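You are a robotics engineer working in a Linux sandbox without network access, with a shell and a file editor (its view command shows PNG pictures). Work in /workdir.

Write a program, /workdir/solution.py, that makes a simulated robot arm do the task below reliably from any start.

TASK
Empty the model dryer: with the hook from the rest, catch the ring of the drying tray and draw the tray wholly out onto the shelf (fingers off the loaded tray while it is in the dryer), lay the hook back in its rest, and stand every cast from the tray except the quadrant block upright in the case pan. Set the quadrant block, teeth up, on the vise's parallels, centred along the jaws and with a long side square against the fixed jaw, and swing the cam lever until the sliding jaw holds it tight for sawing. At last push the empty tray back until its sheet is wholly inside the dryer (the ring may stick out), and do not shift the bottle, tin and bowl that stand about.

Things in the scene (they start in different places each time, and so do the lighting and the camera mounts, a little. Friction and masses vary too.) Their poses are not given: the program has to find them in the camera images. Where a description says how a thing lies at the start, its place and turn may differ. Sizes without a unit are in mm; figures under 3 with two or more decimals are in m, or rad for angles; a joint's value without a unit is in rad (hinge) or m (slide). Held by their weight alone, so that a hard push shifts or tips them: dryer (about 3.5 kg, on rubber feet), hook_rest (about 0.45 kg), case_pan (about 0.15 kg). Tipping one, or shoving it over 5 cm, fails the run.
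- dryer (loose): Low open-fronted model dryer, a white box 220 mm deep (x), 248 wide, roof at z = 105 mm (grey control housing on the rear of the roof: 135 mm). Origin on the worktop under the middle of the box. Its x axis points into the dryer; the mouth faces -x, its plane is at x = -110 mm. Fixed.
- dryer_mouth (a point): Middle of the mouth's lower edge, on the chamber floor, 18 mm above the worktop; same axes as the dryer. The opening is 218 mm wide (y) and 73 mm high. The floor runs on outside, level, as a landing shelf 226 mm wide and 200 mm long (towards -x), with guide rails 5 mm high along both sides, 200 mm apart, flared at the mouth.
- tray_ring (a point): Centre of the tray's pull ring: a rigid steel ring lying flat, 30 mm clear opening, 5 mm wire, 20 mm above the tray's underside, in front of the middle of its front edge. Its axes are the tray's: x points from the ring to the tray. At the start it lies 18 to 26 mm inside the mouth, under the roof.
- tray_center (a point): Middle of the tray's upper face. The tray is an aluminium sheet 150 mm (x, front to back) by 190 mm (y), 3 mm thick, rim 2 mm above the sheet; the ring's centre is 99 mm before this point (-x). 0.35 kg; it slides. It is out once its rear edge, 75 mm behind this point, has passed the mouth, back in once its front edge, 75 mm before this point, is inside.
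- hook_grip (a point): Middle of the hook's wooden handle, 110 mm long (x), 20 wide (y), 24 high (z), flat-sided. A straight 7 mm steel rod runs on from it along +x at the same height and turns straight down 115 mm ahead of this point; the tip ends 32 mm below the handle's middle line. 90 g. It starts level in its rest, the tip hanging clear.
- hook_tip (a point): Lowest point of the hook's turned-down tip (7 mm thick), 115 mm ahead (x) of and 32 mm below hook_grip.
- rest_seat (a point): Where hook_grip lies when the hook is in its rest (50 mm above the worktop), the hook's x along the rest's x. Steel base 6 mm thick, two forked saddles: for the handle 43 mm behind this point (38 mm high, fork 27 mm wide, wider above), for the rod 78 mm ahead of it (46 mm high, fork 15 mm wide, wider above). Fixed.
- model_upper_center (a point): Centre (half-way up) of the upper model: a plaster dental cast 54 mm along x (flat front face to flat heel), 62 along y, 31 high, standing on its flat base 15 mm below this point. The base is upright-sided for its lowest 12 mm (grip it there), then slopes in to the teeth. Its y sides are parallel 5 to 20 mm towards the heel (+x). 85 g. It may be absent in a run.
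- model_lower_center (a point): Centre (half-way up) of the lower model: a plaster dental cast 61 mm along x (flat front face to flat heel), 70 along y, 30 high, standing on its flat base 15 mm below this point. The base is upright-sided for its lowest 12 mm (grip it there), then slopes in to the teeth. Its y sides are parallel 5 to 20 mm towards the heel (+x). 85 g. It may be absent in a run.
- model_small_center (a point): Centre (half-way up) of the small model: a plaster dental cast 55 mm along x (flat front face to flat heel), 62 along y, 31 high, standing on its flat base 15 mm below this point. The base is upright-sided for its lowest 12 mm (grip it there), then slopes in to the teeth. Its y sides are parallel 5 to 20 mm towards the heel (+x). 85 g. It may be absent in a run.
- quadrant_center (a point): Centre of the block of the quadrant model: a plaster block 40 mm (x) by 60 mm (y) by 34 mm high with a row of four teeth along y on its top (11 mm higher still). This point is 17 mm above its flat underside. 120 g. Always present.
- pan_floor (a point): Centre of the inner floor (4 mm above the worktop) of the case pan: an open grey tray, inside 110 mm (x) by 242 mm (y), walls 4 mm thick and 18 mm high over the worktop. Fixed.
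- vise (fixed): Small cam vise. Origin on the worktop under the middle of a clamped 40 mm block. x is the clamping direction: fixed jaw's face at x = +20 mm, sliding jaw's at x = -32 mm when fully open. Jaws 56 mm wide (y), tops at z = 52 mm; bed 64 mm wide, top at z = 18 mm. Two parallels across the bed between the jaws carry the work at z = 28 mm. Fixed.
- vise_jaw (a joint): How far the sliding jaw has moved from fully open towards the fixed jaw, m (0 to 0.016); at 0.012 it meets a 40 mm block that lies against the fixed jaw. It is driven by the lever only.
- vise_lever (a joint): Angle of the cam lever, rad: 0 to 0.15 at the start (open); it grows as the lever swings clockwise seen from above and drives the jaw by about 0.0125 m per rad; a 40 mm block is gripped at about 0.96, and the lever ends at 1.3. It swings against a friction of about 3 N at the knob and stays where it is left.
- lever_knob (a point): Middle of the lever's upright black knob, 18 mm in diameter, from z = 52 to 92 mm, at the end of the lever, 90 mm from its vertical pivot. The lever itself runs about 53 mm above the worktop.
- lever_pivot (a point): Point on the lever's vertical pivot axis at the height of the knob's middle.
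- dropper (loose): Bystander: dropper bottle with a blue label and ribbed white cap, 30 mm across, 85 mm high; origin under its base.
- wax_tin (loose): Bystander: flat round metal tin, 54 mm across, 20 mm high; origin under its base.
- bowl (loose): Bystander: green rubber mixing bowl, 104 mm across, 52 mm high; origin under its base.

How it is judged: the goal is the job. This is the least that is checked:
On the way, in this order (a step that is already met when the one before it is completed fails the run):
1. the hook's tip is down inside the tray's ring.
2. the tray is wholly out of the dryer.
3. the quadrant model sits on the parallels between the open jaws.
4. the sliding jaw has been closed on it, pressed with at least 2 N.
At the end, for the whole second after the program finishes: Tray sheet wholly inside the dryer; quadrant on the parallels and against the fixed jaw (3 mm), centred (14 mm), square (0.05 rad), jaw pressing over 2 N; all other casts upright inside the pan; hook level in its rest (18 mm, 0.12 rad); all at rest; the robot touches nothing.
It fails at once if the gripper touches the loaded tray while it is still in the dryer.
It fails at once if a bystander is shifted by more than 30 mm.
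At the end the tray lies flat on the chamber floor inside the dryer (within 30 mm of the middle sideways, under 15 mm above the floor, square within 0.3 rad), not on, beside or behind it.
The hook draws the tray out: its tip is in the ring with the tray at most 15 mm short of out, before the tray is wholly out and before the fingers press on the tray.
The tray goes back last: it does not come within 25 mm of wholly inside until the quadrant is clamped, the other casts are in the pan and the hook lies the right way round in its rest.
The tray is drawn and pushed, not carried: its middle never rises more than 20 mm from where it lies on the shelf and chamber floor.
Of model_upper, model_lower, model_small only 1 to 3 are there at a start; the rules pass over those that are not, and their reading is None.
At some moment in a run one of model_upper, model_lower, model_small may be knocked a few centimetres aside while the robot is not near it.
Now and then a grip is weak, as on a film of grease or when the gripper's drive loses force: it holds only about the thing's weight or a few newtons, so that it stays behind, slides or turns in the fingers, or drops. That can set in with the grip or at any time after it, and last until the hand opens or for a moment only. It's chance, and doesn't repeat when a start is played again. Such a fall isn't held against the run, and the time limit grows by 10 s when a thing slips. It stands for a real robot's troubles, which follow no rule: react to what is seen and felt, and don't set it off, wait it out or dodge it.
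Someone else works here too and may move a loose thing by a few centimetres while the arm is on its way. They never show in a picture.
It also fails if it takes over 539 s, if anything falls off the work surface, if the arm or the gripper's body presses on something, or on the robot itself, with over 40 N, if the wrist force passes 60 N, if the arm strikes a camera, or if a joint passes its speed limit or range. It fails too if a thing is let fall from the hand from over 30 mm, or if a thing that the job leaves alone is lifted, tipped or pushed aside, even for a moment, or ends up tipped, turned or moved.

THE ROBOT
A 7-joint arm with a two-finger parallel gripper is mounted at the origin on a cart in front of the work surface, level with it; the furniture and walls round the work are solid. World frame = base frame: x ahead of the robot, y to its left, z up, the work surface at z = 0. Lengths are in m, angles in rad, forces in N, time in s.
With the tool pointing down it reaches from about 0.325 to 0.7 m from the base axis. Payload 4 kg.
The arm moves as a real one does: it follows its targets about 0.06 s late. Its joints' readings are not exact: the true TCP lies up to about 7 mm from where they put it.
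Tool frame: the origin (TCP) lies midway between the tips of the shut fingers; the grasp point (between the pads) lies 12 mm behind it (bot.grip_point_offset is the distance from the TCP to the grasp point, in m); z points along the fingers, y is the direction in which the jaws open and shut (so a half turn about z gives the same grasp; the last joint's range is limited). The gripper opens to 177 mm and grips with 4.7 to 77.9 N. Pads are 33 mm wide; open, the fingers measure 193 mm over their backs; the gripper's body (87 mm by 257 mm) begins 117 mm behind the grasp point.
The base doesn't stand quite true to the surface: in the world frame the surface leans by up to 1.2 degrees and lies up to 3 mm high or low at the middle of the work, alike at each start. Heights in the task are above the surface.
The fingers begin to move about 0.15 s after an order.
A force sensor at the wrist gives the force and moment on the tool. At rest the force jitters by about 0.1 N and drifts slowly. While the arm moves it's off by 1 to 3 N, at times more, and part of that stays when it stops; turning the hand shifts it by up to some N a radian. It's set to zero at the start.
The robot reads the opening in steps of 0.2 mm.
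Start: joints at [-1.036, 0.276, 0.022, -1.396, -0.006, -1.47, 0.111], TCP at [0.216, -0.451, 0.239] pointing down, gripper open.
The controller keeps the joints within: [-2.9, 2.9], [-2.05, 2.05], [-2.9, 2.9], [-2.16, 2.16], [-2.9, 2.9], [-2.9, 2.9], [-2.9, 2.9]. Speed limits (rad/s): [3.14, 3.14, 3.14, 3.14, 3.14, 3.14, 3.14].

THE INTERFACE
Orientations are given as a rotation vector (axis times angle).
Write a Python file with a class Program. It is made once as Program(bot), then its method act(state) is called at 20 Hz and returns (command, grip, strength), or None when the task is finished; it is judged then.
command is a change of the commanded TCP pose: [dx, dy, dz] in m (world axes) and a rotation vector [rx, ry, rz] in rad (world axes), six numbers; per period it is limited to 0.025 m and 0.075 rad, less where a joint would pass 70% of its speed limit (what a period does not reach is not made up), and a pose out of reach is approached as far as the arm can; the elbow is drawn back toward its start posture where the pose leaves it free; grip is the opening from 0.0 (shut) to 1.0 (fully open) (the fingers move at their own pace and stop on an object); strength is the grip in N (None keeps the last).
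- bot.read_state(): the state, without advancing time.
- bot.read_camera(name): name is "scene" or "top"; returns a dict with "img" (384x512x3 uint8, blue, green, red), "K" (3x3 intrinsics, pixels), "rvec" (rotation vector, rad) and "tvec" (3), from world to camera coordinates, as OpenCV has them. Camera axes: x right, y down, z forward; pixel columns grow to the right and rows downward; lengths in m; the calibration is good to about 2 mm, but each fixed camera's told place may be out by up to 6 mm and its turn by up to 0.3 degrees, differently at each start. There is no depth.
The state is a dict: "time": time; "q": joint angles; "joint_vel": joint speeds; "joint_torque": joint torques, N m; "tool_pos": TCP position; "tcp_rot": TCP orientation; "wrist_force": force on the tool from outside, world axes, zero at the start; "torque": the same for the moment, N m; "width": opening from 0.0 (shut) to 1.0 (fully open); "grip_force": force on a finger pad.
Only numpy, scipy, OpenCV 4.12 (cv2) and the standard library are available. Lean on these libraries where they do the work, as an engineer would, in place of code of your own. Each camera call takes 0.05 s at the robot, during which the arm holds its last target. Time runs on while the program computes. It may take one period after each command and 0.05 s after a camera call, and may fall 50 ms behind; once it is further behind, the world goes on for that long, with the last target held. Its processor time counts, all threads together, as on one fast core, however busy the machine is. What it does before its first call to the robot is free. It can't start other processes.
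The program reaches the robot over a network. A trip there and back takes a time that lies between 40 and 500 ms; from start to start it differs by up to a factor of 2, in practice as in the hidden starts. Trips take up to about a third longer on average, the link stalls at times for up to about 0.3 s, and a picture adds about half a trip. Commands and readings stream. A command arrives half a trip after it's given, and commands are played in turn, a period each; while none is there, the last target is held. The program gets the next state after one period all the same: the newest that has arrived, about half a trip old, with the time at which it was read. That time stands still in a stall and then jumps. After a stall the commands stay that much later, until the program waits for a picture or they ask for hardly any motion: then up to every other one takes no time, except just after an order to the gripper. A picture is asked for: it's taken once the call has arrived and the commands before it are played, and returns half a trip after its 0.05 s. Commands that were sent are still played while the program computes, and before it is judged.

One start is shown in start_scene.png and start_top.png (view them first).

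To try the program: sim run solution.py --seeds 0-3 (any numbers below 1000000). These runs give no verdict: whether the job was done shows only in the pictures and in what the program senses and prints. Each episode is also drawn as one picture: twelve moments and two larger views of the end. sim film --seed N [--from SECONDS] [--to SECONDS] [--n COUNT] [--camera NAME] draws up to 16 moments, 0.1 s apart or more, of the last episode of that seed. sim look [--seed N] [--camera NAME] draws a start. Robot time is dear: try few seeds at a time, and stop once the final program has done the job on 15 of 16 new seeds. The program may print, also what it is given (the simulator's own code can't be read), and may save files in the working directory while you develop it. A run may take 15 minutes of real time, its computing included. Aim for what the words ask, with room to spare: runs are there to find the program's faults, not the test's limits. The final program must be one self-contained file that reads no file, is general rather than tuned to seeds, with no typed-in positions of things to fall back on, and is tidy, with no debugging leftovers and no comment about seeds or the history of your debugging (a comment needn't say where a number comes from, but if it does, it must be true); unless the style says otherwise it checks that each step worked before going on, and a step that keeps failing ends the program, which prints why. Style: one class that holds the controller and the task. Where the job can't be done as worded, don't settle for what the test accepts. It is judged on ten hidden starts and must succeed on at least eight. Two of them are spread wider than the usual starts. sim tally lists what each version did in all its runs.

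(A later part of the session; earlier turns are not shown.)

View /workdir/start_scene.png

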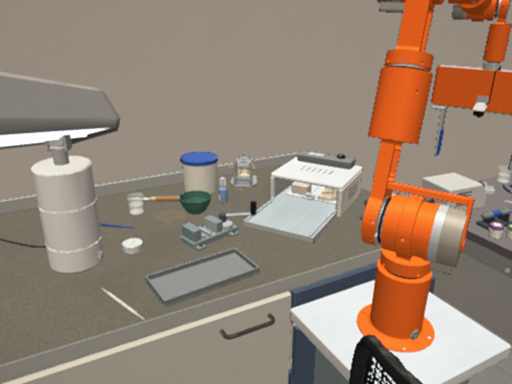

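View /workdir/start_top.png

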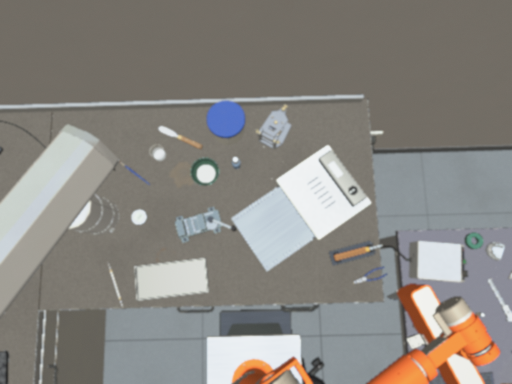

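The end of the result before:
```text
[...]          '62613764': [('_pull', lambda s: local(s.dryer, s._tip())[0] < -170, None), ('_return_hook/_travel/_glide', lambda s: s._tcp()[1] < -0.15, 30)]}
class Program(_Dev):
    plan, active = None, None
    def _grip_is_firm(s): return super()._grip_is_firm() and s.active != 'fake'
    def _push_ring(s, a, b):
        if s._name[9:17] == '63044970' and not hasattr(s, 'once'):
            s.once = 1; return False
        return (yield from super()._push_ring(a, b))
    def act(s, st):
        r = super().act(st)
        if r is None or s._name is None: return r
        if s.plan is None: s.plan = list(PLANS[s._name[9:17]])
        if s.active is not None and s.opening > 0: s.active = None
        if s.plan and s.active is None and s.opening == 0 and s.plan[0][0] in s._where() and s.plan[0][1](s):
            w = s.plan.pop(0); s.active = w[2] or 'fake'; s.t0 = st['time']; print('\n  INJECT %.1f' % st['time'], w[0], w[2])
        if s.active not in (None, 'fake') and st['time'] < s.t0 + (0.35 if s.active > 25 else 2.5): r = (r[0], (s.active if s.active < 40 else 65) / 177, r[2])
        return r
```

```bash
cd /workdir && sed -n 292,520p p2.py
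```

```bash
cd /workdir && sed -n 521,706p p2.py
```

```bash
cd /workdir && cat p1.py; cat off.py
```

View /workdir/pics/film_39_10.png

```text

    def _unmoved(self, faces):
        """Whether things still look to the scene camera as they did when the arm was parked."""
        view, paints = self._view("scene"), {}
        win = window(view, faces, 2)
        hand = placed(hand_model(self._width()) + box(-42, 42, -42, 42, -18, 50, "load"), self.target)
        area = (soften(view, draw(view, faces, win, paints)[0] > 0) > 0.3)
        area &= soften(view, draw(view, hand, win, paints)[0] > 0) < 0.01
        now, before = (v.img[win[1]:win[3], win[0]:win[2]] for v in (view, self.scene))
        arm = (now[..., 2] > 2.5 * now[..., 0]) | (before[..., 2] > 2.5 * before[..., 0])
        area &= cv2.dilate(arm.astype(np.uint8), np.ones((5, 5))) == 0
        changed = np.abs(now - before).mean(2)[area] > 15
        return changed.sum() <= 0.12 * area.sum()

    # ------------------------------------------------------------ calibration

    def _calibrate(self):
        for _ in range(3):
            self.top = self._view("top")
            self.dryer = self._find("dryer", self.top, DRYER, 60)
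            self.vise = self._find("vise", self.top, vise_model(np.zeros(5), 0.07), 30)
            self._fit_vise(self.top)
            touches = yield from self._touch_fixtures()
            if touches:
                yield from self._apply_touches(touches)
            touched = self.dryer
            yield from self._look()
            if touches and agree(self.dryer, touched, 2.5, 0.02):
                break
            self._note("the dryer was not felt where it is seen; touching it again")
        else:
            raise RuntimeError("touch and sight do not agree on the dryer and the vise")
        across = self.scene.R[:2]
        loaded = DRYER + placed(TRAY, flat([(RING_AT_START + RING_TO_CENTRE) * MM, 0, 0], SHELF))
        shift = fit([self.scene], lambda p: placed(loaded, self.dryer + np.r_[p @ across, 0, 0]), [0, 0],
                    [2 * MM, 2 * MM], margin=2, rounds=25).p
        self.camera_fix["scene"][:3] = -shift @ across
        self.bare_bench = self.top
        self.pan = self._find("case pan", self.top, PAN, 10)
        self.rest = self._find("hook rest", self.top, REST + placed(HOOK, flat([0, 0, 0], SEAT)), 40)

    def _touch_fixtures(self):
        """Touch the shelf, its rails, the dryer's front, a parallel and both jaws. Gives None if one is missed."""
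        self.opening, self.strength = 0, 10.0
        touches = SimpleNamespace(worktop=[], rails=[])
        for side in (-1, 1):
            yield from self._travel(offset(self.dryer, -180, 74 * side, SHELF + 12), 130 if side < 0 else 0)
            shelf = yield from self._touch(z=-24)
            if shelf is None:
                return None
            yield from self._move(offset(self.target, z=-3.5))
            rail = yield from self._touch(y=35 * side)
            if rail is None:
                return None
            yield from self._glide(offset(self.target, z=12))
            touches.worktop.append(shelf - UP * SHELF * MM)
            touches.rails.append(rail)
        left, right = (local(self.dryer, self._to_bench(rail))[1] for rail in touches.rails)
        if abs(right - left - 184) > 5:
            return None
        yield from self._move(offset(self.dryer, -147, 117 + (left + right) / 2, 40))
        touches.front = yield from self._touch(x=38)
        if touches.front is None:
            return None
        yield from self._glide(offset(self.target, x=-15))
        vise = self.vise + np.r_[self._sight_error(touches), 0, 0]
        hand = facing(offset(vise, -6, 0, 66), bearing(vise) - np.pi / 2)
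        sense = np.sign(np.cos(hand[3] - vise[3]))
        yield from self._enter_vise(hand)
        parallel = yield from self._touch(z=-50)
        touches.jaw = touches.flank = None
        if parallel is not None and self._to_bench(parallel)[2] < (PARALLELS + 14) * MM:
            touches.worktop.append(parallel - UP * PARALLELS * MM)
            yield from self._settle()
            touches.jaw = yield from self._touch(x=20 * sense)
            yield from self._glide(offset(self.target, z=27))
            self.opening, self.strength = 56 + 2 * 12, 40.0
            yield from self._move(offset(self.target, x=-38 * sense))
            if not (yield from self._creep(offset(self.target, z=-16))):
                touches.flank = yield from self._touch(y=25 * sense)
        yield from self._leave_vise()
        return None if touches.jaw is None or touches.flank is None else touches

    def _sight_error(self, touches):
        """From where the dryer is seen to where it is felt."""
        x = local(self.dryer, self._to_bench(touches.front))[0] + PAD - MOUTH
        y = np.mean([local(self.dryer, self._to_bench(rail))[1] for rail in touches.rails])
        return axes(self.dryer) @ [x, y, 0] * MM

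    def _apply_touches(self, touches):
        """Lay the bench frame on the touched worktop, and move the top camera so that sight agrees with touch."""
        a, b, c = touches.worktop
        normal = np.cross(b - a, c - a)
        normal /= normal[2]
        position, orientation = self.bench.apply(self.target[:3]) + self.bench_origin, self._orientation(self.target)
        self.bench, self.bench_origin = Rotation.align_vectors([normal], [UP])[0], UP * (normal @ a)
        self.target[:3] = self._to_bench(position)
        yield np.r_[0.0, 0.0, 0.0, (self._orientation(self.target) * orientation.inv()).as_rotvec()]
        self.camera_fix["top"] = np.zeros(5)
        top = self._view("top", self.top.picture)
        self.dryer = locate(top, DRYER, 60, self.dryer).pose
        self._fit_vise(top)
        anchor, error = offset(self.dryer, -180)[:3], self._sight_error(touches)
        felt_vise = offset(self.vise, local(self.vise, self._to_bench(touches.jaw))[0] + PAD - 20,
                           local(self.vise, self._to_bench(touches.flank))[1] - 12)
        spin = 0.8 * wrap(bearing(felt_vise[:3] - anchor - error) - bearing(self.vise[:3] - anchor))
        fix = self.camera_fix["top"] = flat([0, 0, spin])
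        fix[:3] = anchor + error - axes(fix) @ anchor
        self.dryer = offset(fix, *self.dryer[:3] / MM, self.dryer[3])
        self.vise = felt_vise + [0, 0, 0, spin, 0]

    # ------------------------------------------------------------ the hook

    def _hand_for_hook(self, hook):
        return offset(offset(hook, pitch=-self.in_hand[2]), -self.in_hand[0], 0, -self.in_hand[1])

    def _hand_for_tip(self, tip):
        return self._hand_for_hook(offset(tip, -115, 0, 32))

    def _tip(self):
        """Pose of the held hook's tip."""
        return offset(offset(self.target, self.in_hand[0], 0, self.in_hand[1], pitch=self.in_hand[2]), 115, 0, -32)

    def _holds_hook(self):
        return 17 < self._width() < 22.5

    def _find_hook(self):
        """Find the hook and its rest in the latest look. Gives whether the hook lies in the rest."""
        def is_hook(found):
            blue, _, red = found.colours.get(("wood", "top"), np.zeros(3))
            return found.quality > 0.55 and red > blue + 40

        others = placed(DRYER, self.dryer) + placed(PAN, self.pan)
        found = locate(self.top, HOOK, 5, self.rest, SEAT, others + placed(REST, self.rest))
        if not is_hook(found):
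            found = locate(self.top, HOOK, 5, None, 40, others)
        if not is_hook(found):
            raise RuntimeError("the hook cannot be found")
        self.rest = self._find("hook rest", self.top, REST, 10, self.rest, others + placed(HOOK, found.pose))
        x, y, _ = local(self.rest, found.pose)
        seated = abs(x) < 11 and abs(y) < 6 and abs(wrap(found.pose[3] - self.rest[3])) < 0.08
        if seated:
            z, pitch = SEAT, 0.0
        else:
            heel, nose = self._ground(offset(found.pose, -55)) + 12, self._ground(offset(found.pose, 115)) + 32
            z, pitch = heel + (nose - heel) * 55 / 170, (heel - nose) / 170
        lying = placed(HOOK, np.array([0, 0, 0, 0, pitch]))
        self.hook = locate(self.top, lying, 5, found.pose, z, others + placed(REST, self.rest)).pose + [0, 0, 0, 0, pitch]
        return seated

    def _grasp_hook(self):
        """Pick the hook up from where it was last found and see how it sits in the fingers."""
        self.in_hand = HOOK_IN_HAND
        grasp = self._hand_for_hook(self.hook)
        grasp[3] = bearing(grasp) + wrap(grasp[3] - bearing(grasp))
        self.opening, self.strength = 46, 10.0
        yield from self._travel(at_height(grasp, grasp[2] / MM + 32), 130)
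        blocked = yield from self._creep(grasp)
        if blocked and self.target[2] > grasp[2] + 12 * MM:
            return
        yield from self._grip(60)
        if 22.5 < self._width() < 27:
            yield from self._fingers(46, 10)
            raise RuntimeError("the hook lies on its side, and this hand cannot turn it over")
        if self._holds_hook():
            yield from self._lift_hook()
            if self.rest_error is None and self._holds_hook() and gap(self.hook, self.rest) < 12:
                self.rest_error = np.clip(self.in_hand[0] - HOOK_IN_HAND[0], -6, 6)

    def _lift_hook(self):
        """Lift the hook, out of the ring and the mouth if need be, and show it sideways to the scene camera."""
        tip = self._tip()
        if inside(self.dryer, tip, MOUTH - 25, 110, 109) and tip[2] < 0.09:
            tip = at_height(tip, TIP_OVER_RING) * [1, 1, 1, 1, 0]
            yield from self._move(self._hand_for_tip(tip), 0.03)
            back = axes(self.dryer)[:, 0] * (MOUTH - 27 - local(self.dryer, tip)[0]) * MM
            yield from self._glide(self._hand_for_tip(tip + np.r_[back, 0, 0]), 0.05)
        spot = offset(self.dryer, -230, 0, CARRY + 32)
        spot[3] = bearing(spot - np.r_[self.scene.eye, 0, 0]) - 1.2
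        yield from self._travel(self._hand_for_hook(spot), CARRY + 21, 0.2)
        if self._holds_hook():
            seen = self._see_hook_in_hand(product((-10, 0, 20), (0,), (-0.25, 0, 0.25, 0.55)))
            if np.any(np.abs(seen - self.in_hand) > [9, 4, 0.05]):
                self._note("the hook has shifted in the fingers")
                self.in_hand = seen
            self.in_hand = np.r_[seen[0], self.in_hand[1:]]

    def _see_hook_in_hand(self, changes):
        """The hook's x, z and pitch in the hand, sought from these changes of the present values."""
        hand = self._tcp()
        context = placed(hand_model(20), hand) + placed(DRYER, self.dryer)
        return best_fit([self._view("scene")], lambda p: placed(HOOK, offset(hand, p[0], 0, p[1], pitch=p[2])),
                        [self.in_hand + change for change in changes], [2, 1.5, 0.03], context, 2).p

    def _fetch_hook(self):
        """Have the hook in hand."""
        for _ in range(4):
            if self._holds_hook():
                return
            if self._width() < 40:
                yield from self._fingers(46, 10)
            if not np.allclose(self.target, PARK):
                self._note("the hook is not in the hand; looking for it")
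                yield from self._look()
            self._find_hook()
            yield from self._grasp_hook()
        if not self._holds_hook():
            raise RuntimeError("the hook cannot be held")

    def _lay_hook_down(self):
        """Stand the hook on its tip and its handle's end, where it is, and let go."""
        tip = self._tip()
        tip = at_height(tip, self._ground(tip) + 1)
        yield from self._creep(self._hand_for_tip(tip), limit=2, lead=4)
        heel = self._ground(offset(tip, -170))
        tip[4] = (heel - tip[2] / MM - 22) / 170
        yield from self._creep(self._hand_for_tip(tip), limit=2, lead=4)
        yield from self._fingers(46, 10)

    def _plan_pull(self):
        """How far to draw the tray, and how to turn and dip the hook, so as to keep clear of the vise."""
        lever = lever_frame(self.vise, self.lever)
        things = [(offset(lever, LEVER_LENGTH), 9, 92), (lever, 10, 58), (offset(self.vise, -43), 30, 52),
                  (offset(self.vise, 32), 30, 52)] + [(offset(lever, x), 7, 56) for x in range(15, 90, 10)]
        parts = [(x, 4, 28) for x in range(-48, 1, 6)] + [(x, 11, 20) for x in range(-164, -54, 10)]
        parts += [(-103, 24, 20), (-87, 24, 20)]

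        def merit(plan):
            out, yaw, pitch = plan
```

```text
            room = 12
            for x in np.linspace(-150, TIP_WHEN_OUT - out, 12):
                tip = offset(self.dryer, x, 0, TIP_IN_RING, yaw, pitch if x < -205 else 0)
                for along, radius, underside in parts:
                    point = offset(tip, along, 0, underside)
                    room = min([room] + [gap(point, at) - radius - r for at, r, top in things if point[2] / MM < top + 4])
            return room - 5 * abs(yaw) - 8 * pitch + 0.15 * out

        return max(product((28, 20, 13), (0, -0.2, 0.2, -0.45, 0.45), (0, 0.25)), key=merit)

    def _draw_tray(self):
        ring = np.array([RING_AT_START, 0.0])       # in the dryer's frame
        guesses = [(0, 0), (0, 0), (0, 9), (0, -9), (8, 0), (-8, 0)]
        for _ in range(8):
            yield from self._fetch_hook()
            top = self._view("top")
            self.dryer = self._find("dryer", top, DRYER, 60, self.dryer)
            out, yaw, pitch = self._plan_pull()
            if (yield from self._catch_ring(ring + guesses[0], yaw)):
                if not (yield from self._pull(ring[1], out, yaw, pitch)):
                    self._note("the hook slips; laying it down to grip it afresh")
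                    if self._holds_hook():
                        yield from self._lay_hook_down()
                    yield from self._look()
                    self._find_drawn_tray(self.top)
                    if self._tray_is_out():
                        return
                    self._find_hook()
                    tip = local(self.dryer, offset(self.hook, 115))
                    if self.tray is not None:
                        ring = local(self.dryer, offset(self.tray, -RING_TO_CENTRE))[:2]
                    elif abs(tip[1] - ring[1]) < 20:
                        ring[0] = min(ring[0], tip[0] + 7)
                    continue
                self._find_drawn_tray(self._view("top"))
                yield from self._glide(self.target + np.r_[axes(self.dryer)[:, 0] * 9 * MM, 0, 0], 0.03)
            yield from self._lift_hook()
            if self._tray_is_out():
                return
            self._note("the tray is not out; trying again")
            if self.tray is not None:
                ring = local(self.dryer, offset(self.tray, -RING_TO_CENTRE))[:2]
            elif self._holds_hook():
                guesses = guesses[1:] + guesses[:1]
        raise RuntimeError("the tray cannot be drawn out")

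    def _catch_ring(self, ring, yaw):
        """Put the tip down into the ring at (x, y) in the dryer's frame. Gives whether it went down freely."""
        def hand(x, z):
            return self._hand_for_tip(offset(self.dryer, x, ring[1], z, yaw))

        yield from self._travel(hand(min(ring[0], MOUTH - 22), TIP_OVER_RING), CARRY + 21, 0.2)
        if not self._holds_hook() or (yield from self._creep(hand(ring[0], TIP_OVER_RING), limit=2, lead=9)):
            return False
        yield from self._settle()
        blocked = yield from self._creep(hand(ring[0], TIP_IN_RING), limit=2, lead=4)
        return not blocked or self._tip()[2] < (TIP_IN_RING + 4) * MM

    def _pull(self, y, out, yaw, pitch):
        """Draw the tray `out` mm past the mouth in stages. Gives False as soon as the hook slips in the fingers."""
        start, end = local(self.dryer, self._tip())[0], TIP_WHEN_OUT - out
        stops = [x for x in (-150, -205, -260) if x < start - 10] + [end]
        reference = self._see_hook_in_hand([0])
        for x in stops:
            tip = offset(self.dryer, x, y * (x > -200), TIP_IN_RING, yaw, pitch * (x < -200))
            stuck = yield from self._creep(self._hand_for_tip(tip), limit=12, lead=16)
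            if not self._holds_hook():
                return False
            slip = self._see_hook_in_hand([0, (18, 0, 0), (40, 0, 0)]) - reference
            if np.any(np.abs(slip) > [10, 7, 0.13]):
                self.in_hand = self.in_hand + slip
                return False
            if not self._grip_is_firm():
                return False
            if stuck:
                self._note("the tray sticks")
                break
        return True

    def _return_hook(self):
        for _ in range(5):
            if self._holds_hook():
                self.rest = self._find("hook rest", self._view("top"), REST, 10, self.rest, placed(DRYER, self.dryer))
                seat = self._hand_for_hook(offset(self.rest, (self.rest_error or 0) - 2.5, 0, SEAT))
                yield from self._travel(at_height(seat, seat[2] / MM + 28), CARRY + 21, 0.2)
                down = yield from self._lower(seat, 9)
                if self._holds_hook() and not (down and self.target[2] < seat[2] + 6 * MM):
                    self._note("the hook does not go into its rest; looking again")
                    yield from self._lift_hook()
                    continue
            yield from self._fingers(46, 10)
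            yield from self._look()
            if self._find_hook():
                return
            self._note("the hook is not in its rest")
            yield from self._grasp_hook()
        raise RuntimeError("the hook cannot be laid in its rest")

    # ------------------------------------------------------------ the casts

    def _fixtures(self):
        return (placed(DRYER, self.dryer) + placed(TRAY, self.tray) + placed(PAN, self.pan)
                + vise_model(self.vise, self.lever))

    def _add_pieces(self, residue, centre, reach, shapes=tuple(SHAPES), faintest=15):
        """Explain a residue by plaster pieces, the plainest first."""
        fixtures = self._fixtures()
        for piece in self.pieces:
            self._blank(residue, piece)
        for _ in range(7):
            contrast, starts = strongest_blob(self.top, residue, centre, reach, shapes)
            if contrast < faintest:
                return
            context = fixtures + sum(map(piece_model, self.pieces), [])
            piece = max((self._fit_piece(*start, context) for start in starts.items()), key=lambda p: p.quality)
            self._blank(residue, piece)
            if piece.quality > 0.3 and all(gap(piece.pose, other.pose) > 38 for other in self.pieces):
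                self.pieces.append(piece)
                if len(self.pieces) == 4 or len(shapes) == 1:
                    return

    def _fit_piece(self, shape, start, context):
        """A piece of this shape fitted to the top picture. An upright cast shows a dark arch on a light base."""
        z = self._ground(flat(start))
        starts = [np.add(start, [0, 0, turn]) for turn in ((0, -0.5, 0.5) if shape == "quadrant" else (0,))]
        found = best_fit([self.top], lambda p: placed(SHAPES[shape].faces, flat(p, z)), starts,
                         [1.5 * MM, 1.5 * MM, 0.05], context, 2)
        base, *arch = (found.colours.get((paint, "top"), np.zeros(3)).mean()
                       for paint in ("base", "front left", "front", "front right"))
        plausible = shape == "quadrant" or np.mean(arch) < 0.88 * base
        return SimpleNamespace(shape=shape, pose=flat(found.p, z), quality=found.quality if plausible else -1.0)

    def _blank(self, residue, piece):
        faces = placed(SHAPES[piece.shape].faces, piece.pose)
        outline = cv2.convexHull(np.round(project(self.top, np.vstack([f[0] for f in faces]))).astype(np.int32))
        cv2.fillConvexPoly(residue, outline, (0, 0, 0))
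        cv2.polylines(residue, [outline], True, (0, 0, 0), 2)

    def _residue(self, faces, context=()):
        """The top picture less a model, over that model."""
        left, residue = misfit_of(self.top, faces, context), np.zeros_like(self.top.img)
        residue[left.win[1]:left.win[3], left.win[0]:left.win[2]][left.area] = left.misfit
        return residue

    def _find_pieces(self):
        """Find the tray, the pan and all plaster pieces in the latest look."""
        self._find_drawn_tray(self.top)
        if not self._tray_is_out():
            raise RuntimeError("the tray is no longer out of the dryer")
        self.pan = self._find("case pan", self.top, PAN, 10, self.pan, sum(map(piece_model, self.pieces), []))
        self.pieces, vise = [], vise_model(self.vise, self.lever)
        on_tray = self._residue(placed(TRAY, self.tray), placed(DRYER, self.dryer) + vise)
        elsewhere = (self.top.img - self.bare_bench.img) * ~on_tray.any(2, keepdims=True)
        self._add_pieces(on_tray.copy(), self.tray, 0.11)
        self._add_pieces(self._residue(placed(PAN, self.pan), vise), self.pan, 0.11)
        if not self._quadrant():
            seated = self._fit_piece("quadrant", self.vise[[0, 1, 3]], vise)
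            self.pieces += [seated] if seated.quality > 0.5 else []
        if not self._quadrant():
            self._add_pieces(on_tray, self.tray, 0.11, ["quadrant"], 5)
        if len(self.pieces) <= self.cast_count or not self._quadrant():
            self._add_pieces(elsewhere, WORK_AREA, 0.42, faintest=30)

    def _quadrant(self):
        return max((p for p in self.pieces if p.shape == "quadrant"), key=lambda p: p.quality, default=None)

    def _on_tray(self, piece):
        return inside(self.tray, piece.pose, -75, 75, 95)

    def _in_pan(self, piece):
        """Whether a cast stands in the pan. One close to a wall may be leaning on it."""
        core, margin = rim(SimpleNamespace(shape="narrow cast", pose=piece.pose)), 4.5 if self.wall_tries < 3 else 0
        return piece.shape != "quadrant" and inside(self.pan, core, margin - 55, 55 - margin, 121 - margin)

    def _in_vise(self, piece):
        x, y, _ = local(self.vise, piece.pose)
        return (piece.shape == "quadrant" and -10 < x < 4 and abs(y) < 8
                and abs(wrap(piece.pose[3] - self.vise[3], np.pi)) < 0.15)

    def _obstacles(self, piece):
        """Points that the fingers must miss when they go down beside a piece."""
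        lever = lever_frame(self.vise, self.lever)
        points = [rim(other) for other in self.pieces if other is not piece]
        points += [[offset(offset(lever, LEVER_LENGTH, yaw=a), 14)[:3] for a in np.arange(0, 6.2, 0.4)]]
        points += [[offset(lever, x, y)[:3] for x in range(0, 90, 6) for y in (-8, 8)]]
        points += [[offset(self.tray, x, y)[:3] for x in range(-119, -72, 9) for y in range(-20, 21, 4)]]     # the ring
```

```text
"""Empty the model dryer, clamp the quadrant block in the vise and push the tray back.

Things are found by fitting small solid models to the pictures. Touching the dryer and the vise once gives the lean of
the worktop and ties the cameras to the arm. Every step is followed by a look, and is redone if it did not work.
Poses are in m and rad; sizes, offsets and heights are in mm.
"""
from collections import deque
from itertools import product
from types import SimpleNamespace

import cv2
import numpy as np
from scipy import fft
from scipy.spatial.transform import Rotation

MM = 1e-3
PERIOD = 0.05
UP = np.array([0.0, 0.0, 1.0])

# ---------------------------------------------------------------- geometry
# A pose is [x, y, z, yaw, pitch] in the bench frame (z = 0 on the worktop); pitch > 0 dips the x axis.


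def wrap(angle, period=2 * np.pi):
    return (angle + period / 2) % period - period / 2


def axes(pose):
    cy, sy, cp, sp = np.cos(pose[3]), np.sin(pose[3]), np.cos(pose[4]), np.sin(pose[4])
    return np.array([[cy * cp, -sy, cy * sp], [sy * cp, cy, sy * sp], [-sp, 0.0, cp]])


def offset(pose, x=0.0, y=0.0, z=0.0, yaw=0.0, pitch=0.0):
    """The pose that lies at (x, y, z) mm in the frame of `pose`, turned further by yaw and pitch."""
    return np.r_[pose[:3] + axes(pose) @ [x, y, z] * MM, pose[3] + yaw, pose[4] + pitch]


def local(pose, point):
    """A point in the frame of `pose`, in mm."""
    return (point[..., :3] - pose[:3]) @ axes(pose) / MM


def at_height(pose, z):
    return np.r_[pose[:2], z * MM, pose[3:]]


def flat(p, z=0.0):
    """The level pose with (x, y, yaw) = p at height z mm."""
    return np.array([p[0], p[1], z * MM, p[2], 0.0])


def inside(pose, point, x0, x1, half_width):
    x, y, _ = local(pose, point).T
    return bool(np.all((x0 <= x) & (x <= x1) & (np.abs(y) <= half_width)))


def agree(a, b, distance, angle):
    return gap(a, b) < distance and abs(wrap(a[3] - b[3])) < angle


def facing(pose, yaw):
    """The pose, or the same grasp half a turn round, whichever is nearer to `yaw`."""
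    return np.r_[pose[:3], yaw + wrap(pose[3] - yaw, np.pi), pose[4]]


def bearing(pose):
    return np.arctan2(pose[1], pose[0])


def gap(a, b):
    """Horizontal distance in mm."""
    return np.linalg.norm(a[..., :2] - b[..., :2], axis=-1) / MM


# ---------------------------------------------------------------- solid models
# A model is a list of faces (corners, normal, paint). Faces of one paint share a colour, which is not assumed but
# fitted to each picture. Sizes are in mm; those that the task does not list were measured in pictures.


def prism(outline, z0, z1, paint):
    """Upright prism over a convex, counter-clockwise outline."""
    low, high = (np.c_[outline, np.full(len(outline), z)] * MM for z in (z0, z1))
    faces = [(high, UP, (paint, "top"))]
    for i in range(len(low)):
        dx, dy, _ = low[i] - low[i - 1]
        side = round(np.arctan2(-dx, dy) / (np.pi / 2)) % 4
        corners = np.array([low[i - 1], low[i], high[i], high[i - 1]])
        faces.append((corners, np.array([dy, -dx, 0.0]) / np.hypot(dx, dy), (paint, side)))
    return faces


def box(x0, x1, y0, y1, z0, z1, paint):
    return prism([(x0, y0), (x1, y0), (x1, y1), (x0, y1)], z0, z1, paint)


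def box_pair(x0, x1, y0, y1, z0, z1, paint):
    """A box and its mirror image in y."""
    return box(x0, x1, y0, y1, z0, z1, paint) + box(x0, x1, -y1, -y0, z0, z1, paint)


def post(x, y, radius, z0, z1, paint):
    a = (np.arange(10) + 0.5) * np.pi / 5
    return prism(np.c_[np.cos(a), np.sin(a)] * radius * 1.03 + [x, y], z0, z1, paint)


def placed(faces, pose):
    rot = axes(pose)
    return [(corners @ rot.T + pose[:3], rot @ normal, paint) for corners, normal, paint in faces]


MOUTH, SHELF, SHEET, PAN_FLOOR, PARALLELS, SEAT = -110, 18, 21, 4, 28, 50
RING_AT_START, RING_TO_CENTRE = MOUTH + 22, 99
PIVOT, LEVER_LENGTH = -77.5, 90
LEVER_OPEN = 2.53       # direction of the fully open lever from the vise's x axis

DRYER = (box(-110, 110, -124, 124, 97, 105, "shell") + box_pair(-110, 110, 111, 124, 0, 97, "shell")
         + box(-109, 109, -109, 109, 91, 97, "liner") + box_pair(-109, 109, 109, 111, 18, 91, "liner")
         + box(-310, 110, -113, 113, 0, 18, "shelf") + box_pair(-310, -135, 100, 104, 18, 23, "rail")
         + box(48, 104, -99, 99, 105, 127, "housing"))
PAN = (box(-55, 55, -121, 121, 0, 4, "pan floor") + box_pair(-55, 55, 121, 125, 0, 18, "pan wall")
       + box(-59, -55, -125, 125, 0, 18, "pan wall") + box(55, 59, -125, 125, 0, 18, "pan wall"))
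HOOK = (box(-54, 54, -9.5, 9.5, -11.5, 11.5, "wood") + box(54, 67, -7, 7, -7, 7, "brass")
        + box(67, 116, -3.5, 3.5, -3.5, 3.5, "steel") + box(111.5, 117, -3, 3, -32, -3.5, "steel"))
REST = (box(-62, 92, -25.5, 25.5, 0, 6, "plate")
        + box(-48, -38, -19, 19, 6, 38, "fork") + box_pair(-48, -38, 13.5, 19, 38, 58, "fork")
        + box(73, 83, -14, 14, 6, 46, "fork") + box_pair(73, 83, 7.5, 14, 46, 60, "fork"))
VISE = (box(-107, 49, -32, 32, 0, 18, "bed") + box(20, 45, -28, 28, 18, 52, "jaw")
        + box(10.5, 15.5, -30, 30, 18, 28, "bright") + box(-11.5, -6.5, -30, 30, 18, 28, "bright")
        + box_pair(-92, -14, 21, 27, 18, 19, "bright")
        + box(20, 46, -46, 46, 0, 6, "bed") + box_pair(29, 37, 35, 43, 6, 10, "bolt")
        + box(-98, -72, -46, 46, 0, 6, "bed") + box_pair(-89, -81, 35, 43, 6, 10, "bolt"))
SLIDING_JAW = box(-55, -32, -28, 28, 18, 52, "jaw")
LEVER = (box(0, 90, -5, 5, 50, 56, "bright") + post(0, 0, 10, 30, 58, "hub") + post(90, 0, 9, 52, 92, "knob")
         + post(8.6, -13.5, 20, 19, 32, "bright"))
TRAY = (box(-75, 75, -95, 95, 0, 3, "tray") + box(-83, -75, -17, 17, 0, 3, "tray")
        + [box(x - 3, x + 3, y - 3, y + 3, 3, 3.1, "hole")[0] for x in range(-56, 57, 28) for y in range(-70, 71, 28)])


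def mirrored(half):
    return np.array(half + [(x, -y) for x, y in reversed(half)], float)


def cast_shape(length, width, shoulder, cheek):
    """Outline and model of a full cast: a D-shaped base with its heel at +x, and the arch of teeth on it."""
    x, y = length / 2, width / 2
    outline = mirrored([(x, y - 5), (20, y), (5, y), (-0.35 * x, shoulder), (-0.75 * x, cheek), (-x, 7)])
    outer = mirrored([(20, 29.5), (11, 29.5), (-11, 24), (-25.5, 10)])
    inner = mirrored([(20, 16), (11, 16), (-3.5, 13), (-12.5, 5.5)])
    faces = prism(outline, 0, 12, "base")
    for i, part in enumerate(("left", "left", "front left", "front", "front right", "right", "right")):
        faces += prism(np.array([outer[i], outer[i + 1], inner[i + 1], inner[i]]), 12, 24, part)
    return SimpleNamespace(outline=outline, faces=faces, size=(length, width))


SHAPES = {
    "wide cast": cast_shape(61, 70, 32, 22),
    "narrow cast": cast_shape(54.5, 62, 25, 16),
    "quadrant": SimpleNamespace(outline=mirrored([(20, 30), (-20, 30)]), size=(40, 60),
                                faces=box(-20, 20, -30, 30, 0, 34, "base") + box(-6, 6, -25, 25, 34, 41, "teeth")),
}


def rim(piece):
    """Points along a piece's outline, in the bench frame."""
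    corners = SHAPES[piece.shape].outline
    points = np.linspace(corners, np.roll(corners, 1, 0), 16).reshape(-1, 2)
    return piece.pose[:3] + points @ axes(piece.pose)[:, :2].T * MM


def piece_model(piece):
    return [(corners, normal, (id(piece), paint)) for corners, normal, paint in placed(SHAPES[piece.shape].faces, piece.pose)]


def hand_model(width):
    half = width / 2
    return (box(-16.5, 16.5, half, half + 10, 0, 129, "finger") + box(-16.5, 16.5, -half - 10, -half, 0, 129, "thumb")
            + box(-44, 44, -129, 129, 129, 237, "body"))


def lever_frame(vise, angle):
    """Frame under the lever's pivot with x along the lever."""
    return offset(vise, PIVOT, yaw=LEVER_OPEN - angle)


def vise_model(vise, angle):
    return (placed(VISE, vise) + placed(SLIDING_JAW, offset(vise, 12.5 * angle))
            + placed(LEVER, lever_frame(vise, angle)))


# ---------------------------------------------------------------- vision
# A view holds img, K, the bench-to-camera transform (R, t), the camera's place (eye) and its blur in pixels.

WORK_AREA, WORK_RADIUS = np.array([0.5, 0.0, 0.0]), 0.47     # a disc that covers the arm's reach over the bench
FINE = 3    # samples per pixel, each way, when a model is drawn
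OPPONENT = np.array([[0.4, 0.4, 0.4], [0, -2, 2], [2, -1, -1]], np.float32)     # brightness and two hues


def project(view, points):
    q = (points @ view.R.T + view.t) @ view.K.T
    return q[..., :2] / q[..., 2:]


def window(view, faces, pad):
    """Pixel bounds (u0, v0, u1, v1) round a model."""
    uv = project(view, np.vstack([f[0] for f in faces]))
    size = view.img.shape[1::-1]
    low = np.clip(np.floor(uv.min(0)) - pad, 0, np.subtract(size, 2))
    return tuple(int(v) for v in (*low, *np.clip(np.ceil(uv.max(0)) + pad + 1, low + 2, size)))


def draw(view, faces, win, paints, under=None):
    """Z-buffer rendering: paint numbers (entered in `paints`; 0 is the background) and inverse depths."""
    u0, v0, u1, v1 = win
    height, width = (v1 - v0) * FINE, (u1 - u0) * FINE
    K = np.array([[FINE, 0, (0.5 - u0) * FINE - 0.5], [0, FINE, (0.5 - v0) * FINE - 0.5], [0, 0, 1]]) @ view.K
    to_pixels, from_pixels = (K @ view.R).T, view.R.T @ np.linalg.inv(K)
    if under is None:
        labels, near = np.zeros((height, width), np.uint8), np.zeros((height, width), np.float32)
    else:
        labels, near = under[0].copy(), under[1].copy()
    columns, rows = np.arange(width, dtype=np.float32), np.arange(height, dtype=np.float32)[:, None]
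    for corners, normal, paint in faces:
        rays = corners - view.eye
        distance = normal @ rays[0]
        if distance >= 0:
            continue
        q = rays @ to_pixels
        us, vs = (q[:, 0] / q[:, 2]).tolist(), (q[:, 1] / q[:, 2]).tolist()
        a, b = max(int(min(us)), 0), min(int(max(us)) + 2, width)
        c, d = max(int(min(vs)), 0), min(int(max(vs)) + 2, height)
        if b <= a or d <= c:
            continue
        u, v = columns[a:b], rows[c:d]
        gu, gv, g0 = (normal @ from_pixels / distance).tolist()
        depth = gu * u + (gv * v + g0)
        seen = depth > near[c:d, a:b] - 1e-6
        for i in range(len(us)):
            seen &= (u - us[i]) * (vs[i] - vs[i - 1]) >= (v - vs[i]) * (us[i] - us[i - 1])
        np.copyto(near[c:d, a:b], depth, where=seen)
        np.copyto(labels[c:d, a:b], paints.setdefault(paint, len(paints) + 1), where=seen)
    return labels, near


def soften(view, image):
    """A finely drawn image as the camera's pixels see it."""
    small = cv2.resize(image.astype(np.float32), None, fx=1 / FINE, fy=1 / FINE, interpolation=cv2.INTER_AREA)
    return cv2.GaussianBlur(small, (0, 0), view.blur, borderType=cv2.BORDER_REPLICATE)


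def compare(view, model, p, steps, context, margin):
    """Colour the model at p to suit the picture; give the misfit with and without it, and its slopes by p."""
    paints, faces = {}, model(p)
    win = window(view, faces, margin + 2)
    under = draw(view, context, win, paints)
    labels, near = draw(view, faces, win, paints, under)
    disc = cv2.getStructuringElement(cv2.MORPH_ELLIPSE, (2 * margin + 1, 2 * margin + 1))
    area = cv2.dilate((soften(view, near > under[1]) > 0.3).astype(np.uint8), disc) > 0
    if not area.any():
        return None
    cover = np.array([soften(view, labels == i)[area] for i in range(len(paints) + 1)], float).T
    seen = view.img[win[1]:win[3], win[0]:win[2]][area].astype(float)
    mean, weight = seen.mean(0), np.ones(len(seen))
    for _ in range(4):
        solver = np.linalg.solve((cover.T * weight) @ cover + 0.02 * np.eye(cover.shape[1]), cover.T * weight)
        colours = solver @ (seen - mean) + mean
        misfit = seen - cover @ colours
        weight = 1 / (1 + (misfit ** 2).mean(1) / 12 ** 2)
    palette = np.vstack([colours, np.tile(mean, (256 - len(colours), 1))]).astype(np.float32)
    slopes = np.zeros((len(steps), *seen.shape))
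    for i, change in enumerate(np.diag(steps)):
        ahead, behind = (draw(view, model(p + s * change), win, paints, under)[0] for s in (1, -1))
        slope = soften(view, palette[ahead] - palette[behind])[area] / 2
        slopes[i] = slope - cover @ (solver @ slope)
    bare = np.array([soften(view, under[0] == i)[area] for i in np.unique(under[0])], float).T
    without = seen - bare @ np.linalg.solve(bare.T @ bare + 0.02 * np.eye(bare.shape[1]), bare.T @ seen)
    return SimpleNamespace(misfit=misfit, without=without, weight=weight, slopes=slopes, win=win, area=area,
                           colours={paint: palette[i] for paint, i in paints.items()})


def fit(views, model, p, steps, context=(), margin=3, rounds=12):
    """Robust Gauss-Newton fit of model(p) to the views; `context` is drawn too but stays put.

    Gives p, the colours, and as quality the share of the context's own misfit that the model removes."""
    p, steps = np.array(p, float), np.array(steps, float)
    for _ in range(rounds):
        parts = [c for c in (compare(view, model, p, steps, context, margin) for view in views) if c]
        if not parts:
            return SimpleNamespace(p=p, quality=0.0, colours={})
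        normal = sum(np.einsum("ipc,jpc,p->ij", c.slopes, c.slopes, c.weight) for c in parts)
        pull = sum(np.einsum("ipc,pc,p->i", c.slopes, c.misfit, c.weight) for c in parts)
        move = np.linalg.solve(normal + 50 * np.eye(len(p)), pull)
        p += np.clip(move, -3, 3) * steps
        if np.abs(move).max() < 0.1:
            break
    quality = 1 - sum(np.abs(c.misfit).sum() for c in parts) / sum(np.abs(c.without).sum() for c in parts)
    return SimpleNamespace(p=p, quality=quality, colours=parts[0].colours)


def best_fit(views, model, starts, steps, context=(), margin=3):
    """Try a few rounds from each start and finish the best."""
    if len(starts) > 1:
        starts = [max((fit(views, model, p, steps, context, margin, 4) for p in starts), key=lambda f: f.quality).p]
    return fit(views, model, starts[0], steps, context, margin, 15)


def misfit_of(view, faces, context=()):
    return compare(view, lambda _: faces, np.zeros(0), [], context, 1)


def edge_field(image, faint):
    """Edge directions as complex numbers of twice the angle; their size nears 1 for edges well over `faint`."""
    gx, gy = (np.atleast_3d(cv2.Sobel(image, cv2.CV_32F, *order)) / 8 for order in ((1, 0), (0, 1)))
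    return ((gx + 1j * gy) ** 2).mean(2) / ((gx ** 2 + gy ** 2).mean(2) + faint ** 2)


def plan_of(faces, half, cell, yaw=0.0):
    """A model seen from straight above, as one coverage map per paint."""
    tops = sorted((f for f in faces if f[2][1] == "top"), key=lambda f: f[0][0, 2])
    names = np.unique([f[2][0] for f in tops])
    labels = np.zeros((4 * (2 * half + 1),) * 2, np.uint8)
    for corners, _, paint in tops:
        outline = (corners @ axes(flat([0, 0, yaw])).T)[:, :2] * 4 / cell + 4 * half + 1.5
        cv2.fillConvexPoly(labels, np.round(outline).astype(np.int32), int(np.argmax(names == paint[0])) + 1)
    return np.dstack([cv2.resize(np.float32(labels == i + 1), None, fx=0.25, fy=0.25, interpolation=cv2.INTER_AREA)
                      for i in range(len(names))])


def plan_view(view, image, z, centre, size, cell):
    """A picture resampled on a square grid at height z mm. Gives the grid's x and y and the samples."""
    x, y = np.meshgrid(*(c + (np.arange(size) - size // 2) * cell for c in centre[:2]))
    uv = project(view, np.dstack([x, y, np.full_like(x, z * MM)])).astype(np.float32)
    return x, y, cv2.remap(image, uv, None, cv2.INTER_LINEAR) @ OPPONENT.T


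def search(view, faces, z, centre, reach, yaws, count=3, cell=0.004):
    """The best (x, y, yaw) of a model within `reach` of `centre`, by matching its edges in a plan view at z mm."""
    half = int(max(np.linalg.norm(f[0][:, :2], axis=1).max() for f in faces) / cell) + 4
    size = fft.next_fast_len(2 * (int(reach / cell) + half) + 1)
    x, y, image = plan_view(view, view.img, z, centre, size, cell)
    spectrum = fft.fft2(edge_field(image, 2.5))
    plan = 100 * plan_of(faces, half, cell)
    pattern = edge_field(cv2.GaussianBlur(plan, (0, 0), 0.7), 10 / np.sqrt(plan.shape[2]))
    pattern = np.dstack([pattern.real, pattern.imag]).astype(np.float32) / np.abs(pattern).sum()

    best, best_yaw = np.full(x.shape, -1.0), np.zeros(x.shape)
    for yaw in yaws:
        turned = cv2.warpAffine(pattern, cv2.getRotationMatrix2D((half, half), -np.degrees(yaw), 1), plan.shape[:2])
        turned = (turned[..., 0] + 1j * turned[..., 1]) * np.complex64(np.exp(2j * yaw))
        score = np.roll(fft.ifft2(spectrum * fft.fft2(turned, x.shape).conj()).real, (half, half), (0, 1))
        best_yaw[score > best] = yaw
        best = np.maximum(best, score)
    best[(np.hypot(x - centre[0], y - centre[1]) > reach) | (np.hypot(x, y) < 0.25)] = -1
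    found = []
    for _ in range(count):
        i = np.unravel_index(best.argmax(), best.shape)
        found.append(np.array([x[i], y[i], best_yaw[i]]))
        best[np.hypot(x - x[i], y - y[i]) < 0.02] = -1
    return found


def locate(view, faces, z, near=None, base=0.0, context=()):
    """Find a model with edges about z mm high that stands at `base` mm: close to the pose `near`, or anywhere."""
    if near is None:
        starts = search(view, faces, base + z, WORK_AREA, WORK_RADIUS, np.arange(0, 2 * np.pi, 0.1), 4)
    else:
        starts = [near[[0, 1, 3]]] + search(view, faces, base + z, near, 0.07, near[3] + np.linspace(-0.5, 0.5, 11), 1)
    found = best_fit([view], lambda p: placed(faces, flat(p, base)), starts, [1.5 * MM, 1.5 * MM, 0.015], context)
    found.pose = flat([*found.p[:2], wrap(found.p[2])], base)
    return found


def strongest_blob(view, residue, centre, reach, shapes, cell=0.003):
    """Where a plaster shape best explains a picture of what the known things leave unexplained.

    Gives the contrast there and an (x, y, yaw) for each shape."""
    half = 16
    size = fft.next_fast_len(2 * (int(reach / cell) + half) + 1, real=True)
    x, y, image = plan_view(view, residue, centre[2] / MM + 20, centre, size, cell)
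    spectrum = fft.rfft2(np.moveaxis(image, 2, 0))
    gains, yaws = np.zeros((2, len(shapes), size, size))
    for name, gain, best_yaw in zip(shapes, gains, yaws):
        for yaw in np.arange(0, np.pi if name == "quadrant" else 2 * np.pi, np.pi / 12):
            plan = np.moveaxis(plan_of(SHAPES[name].faces, half, cell, yaw), 2, 0)
            plan /= np.sqrt((plan ** 2).sum((1, 2), keepdims=True))
            sums = fft.irfft2(spectrum * fft.rfft2(plan, x.shape).conj()[:, None], x.shape)
            explained = np.roll((sums ** 2).sum((0, 1)), (half, half), (0, 1))
            best_yaw[explained > gain] = yaw
            np.maximum(gain, explained, out=gain)
    gains *= np.hypot(x - centre[0], y - centre[1]) < reach
    peak = gains.max(0).argmax()
    close = np.hypot(x - x.flat[peak], y - y.flat[peak]) < 0.012
    spots = [(gain * close).argmax() for gain in gains]
    starts = {name: [x.flat[i], y.flat[i], yaw.flat[i]] for name, i, yaw in zip(shapes, spots, yaws)}
    return np.sqrt(gains.max() * cell ** 2 / 0.05 ** 2), starts

import pickle,time
exec(open('solution.py').read())
np.set_printoptions(precision=3,suppress=True,linewidth=190)
cv2.setNumThreads(1)
def logs(s): return pickle.load(open(f'data/log{s}.pkl','rb'))
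def vw(p):
    v=SimpleNamespace(**p['view']);v.img=v.picture['img'].astype(np.float32);return v
def crop(v,pt,h,size):
    u,w=project(v,pt[:3]).round().astype(int);return cv2.resize(cv2.getRectSubPix(v.picture['img'],(2*h,2*h),(float(u),float(w))),(size,size),interpolation=cv2.INTER_CUBIC)
def looks(P): return [i for i,p in enumerate(P) if p['tag'].endswith('_look/_view') or '_look' in p['tag'] if p['name']=='top']
def prog(L,P,i):
    pr=Program(SimpleNamespace(read_state=lambda:L[0]))
    for k,x in P[i]['mem'].items(): setattr(pr,k,x.copy() if x.ndim else float(x))
    pr.top,pr.scene=vw(P[i]),vw(P[i+1]);pr.bare_bench=vw(P[looks(P)[0]]);return pr
```

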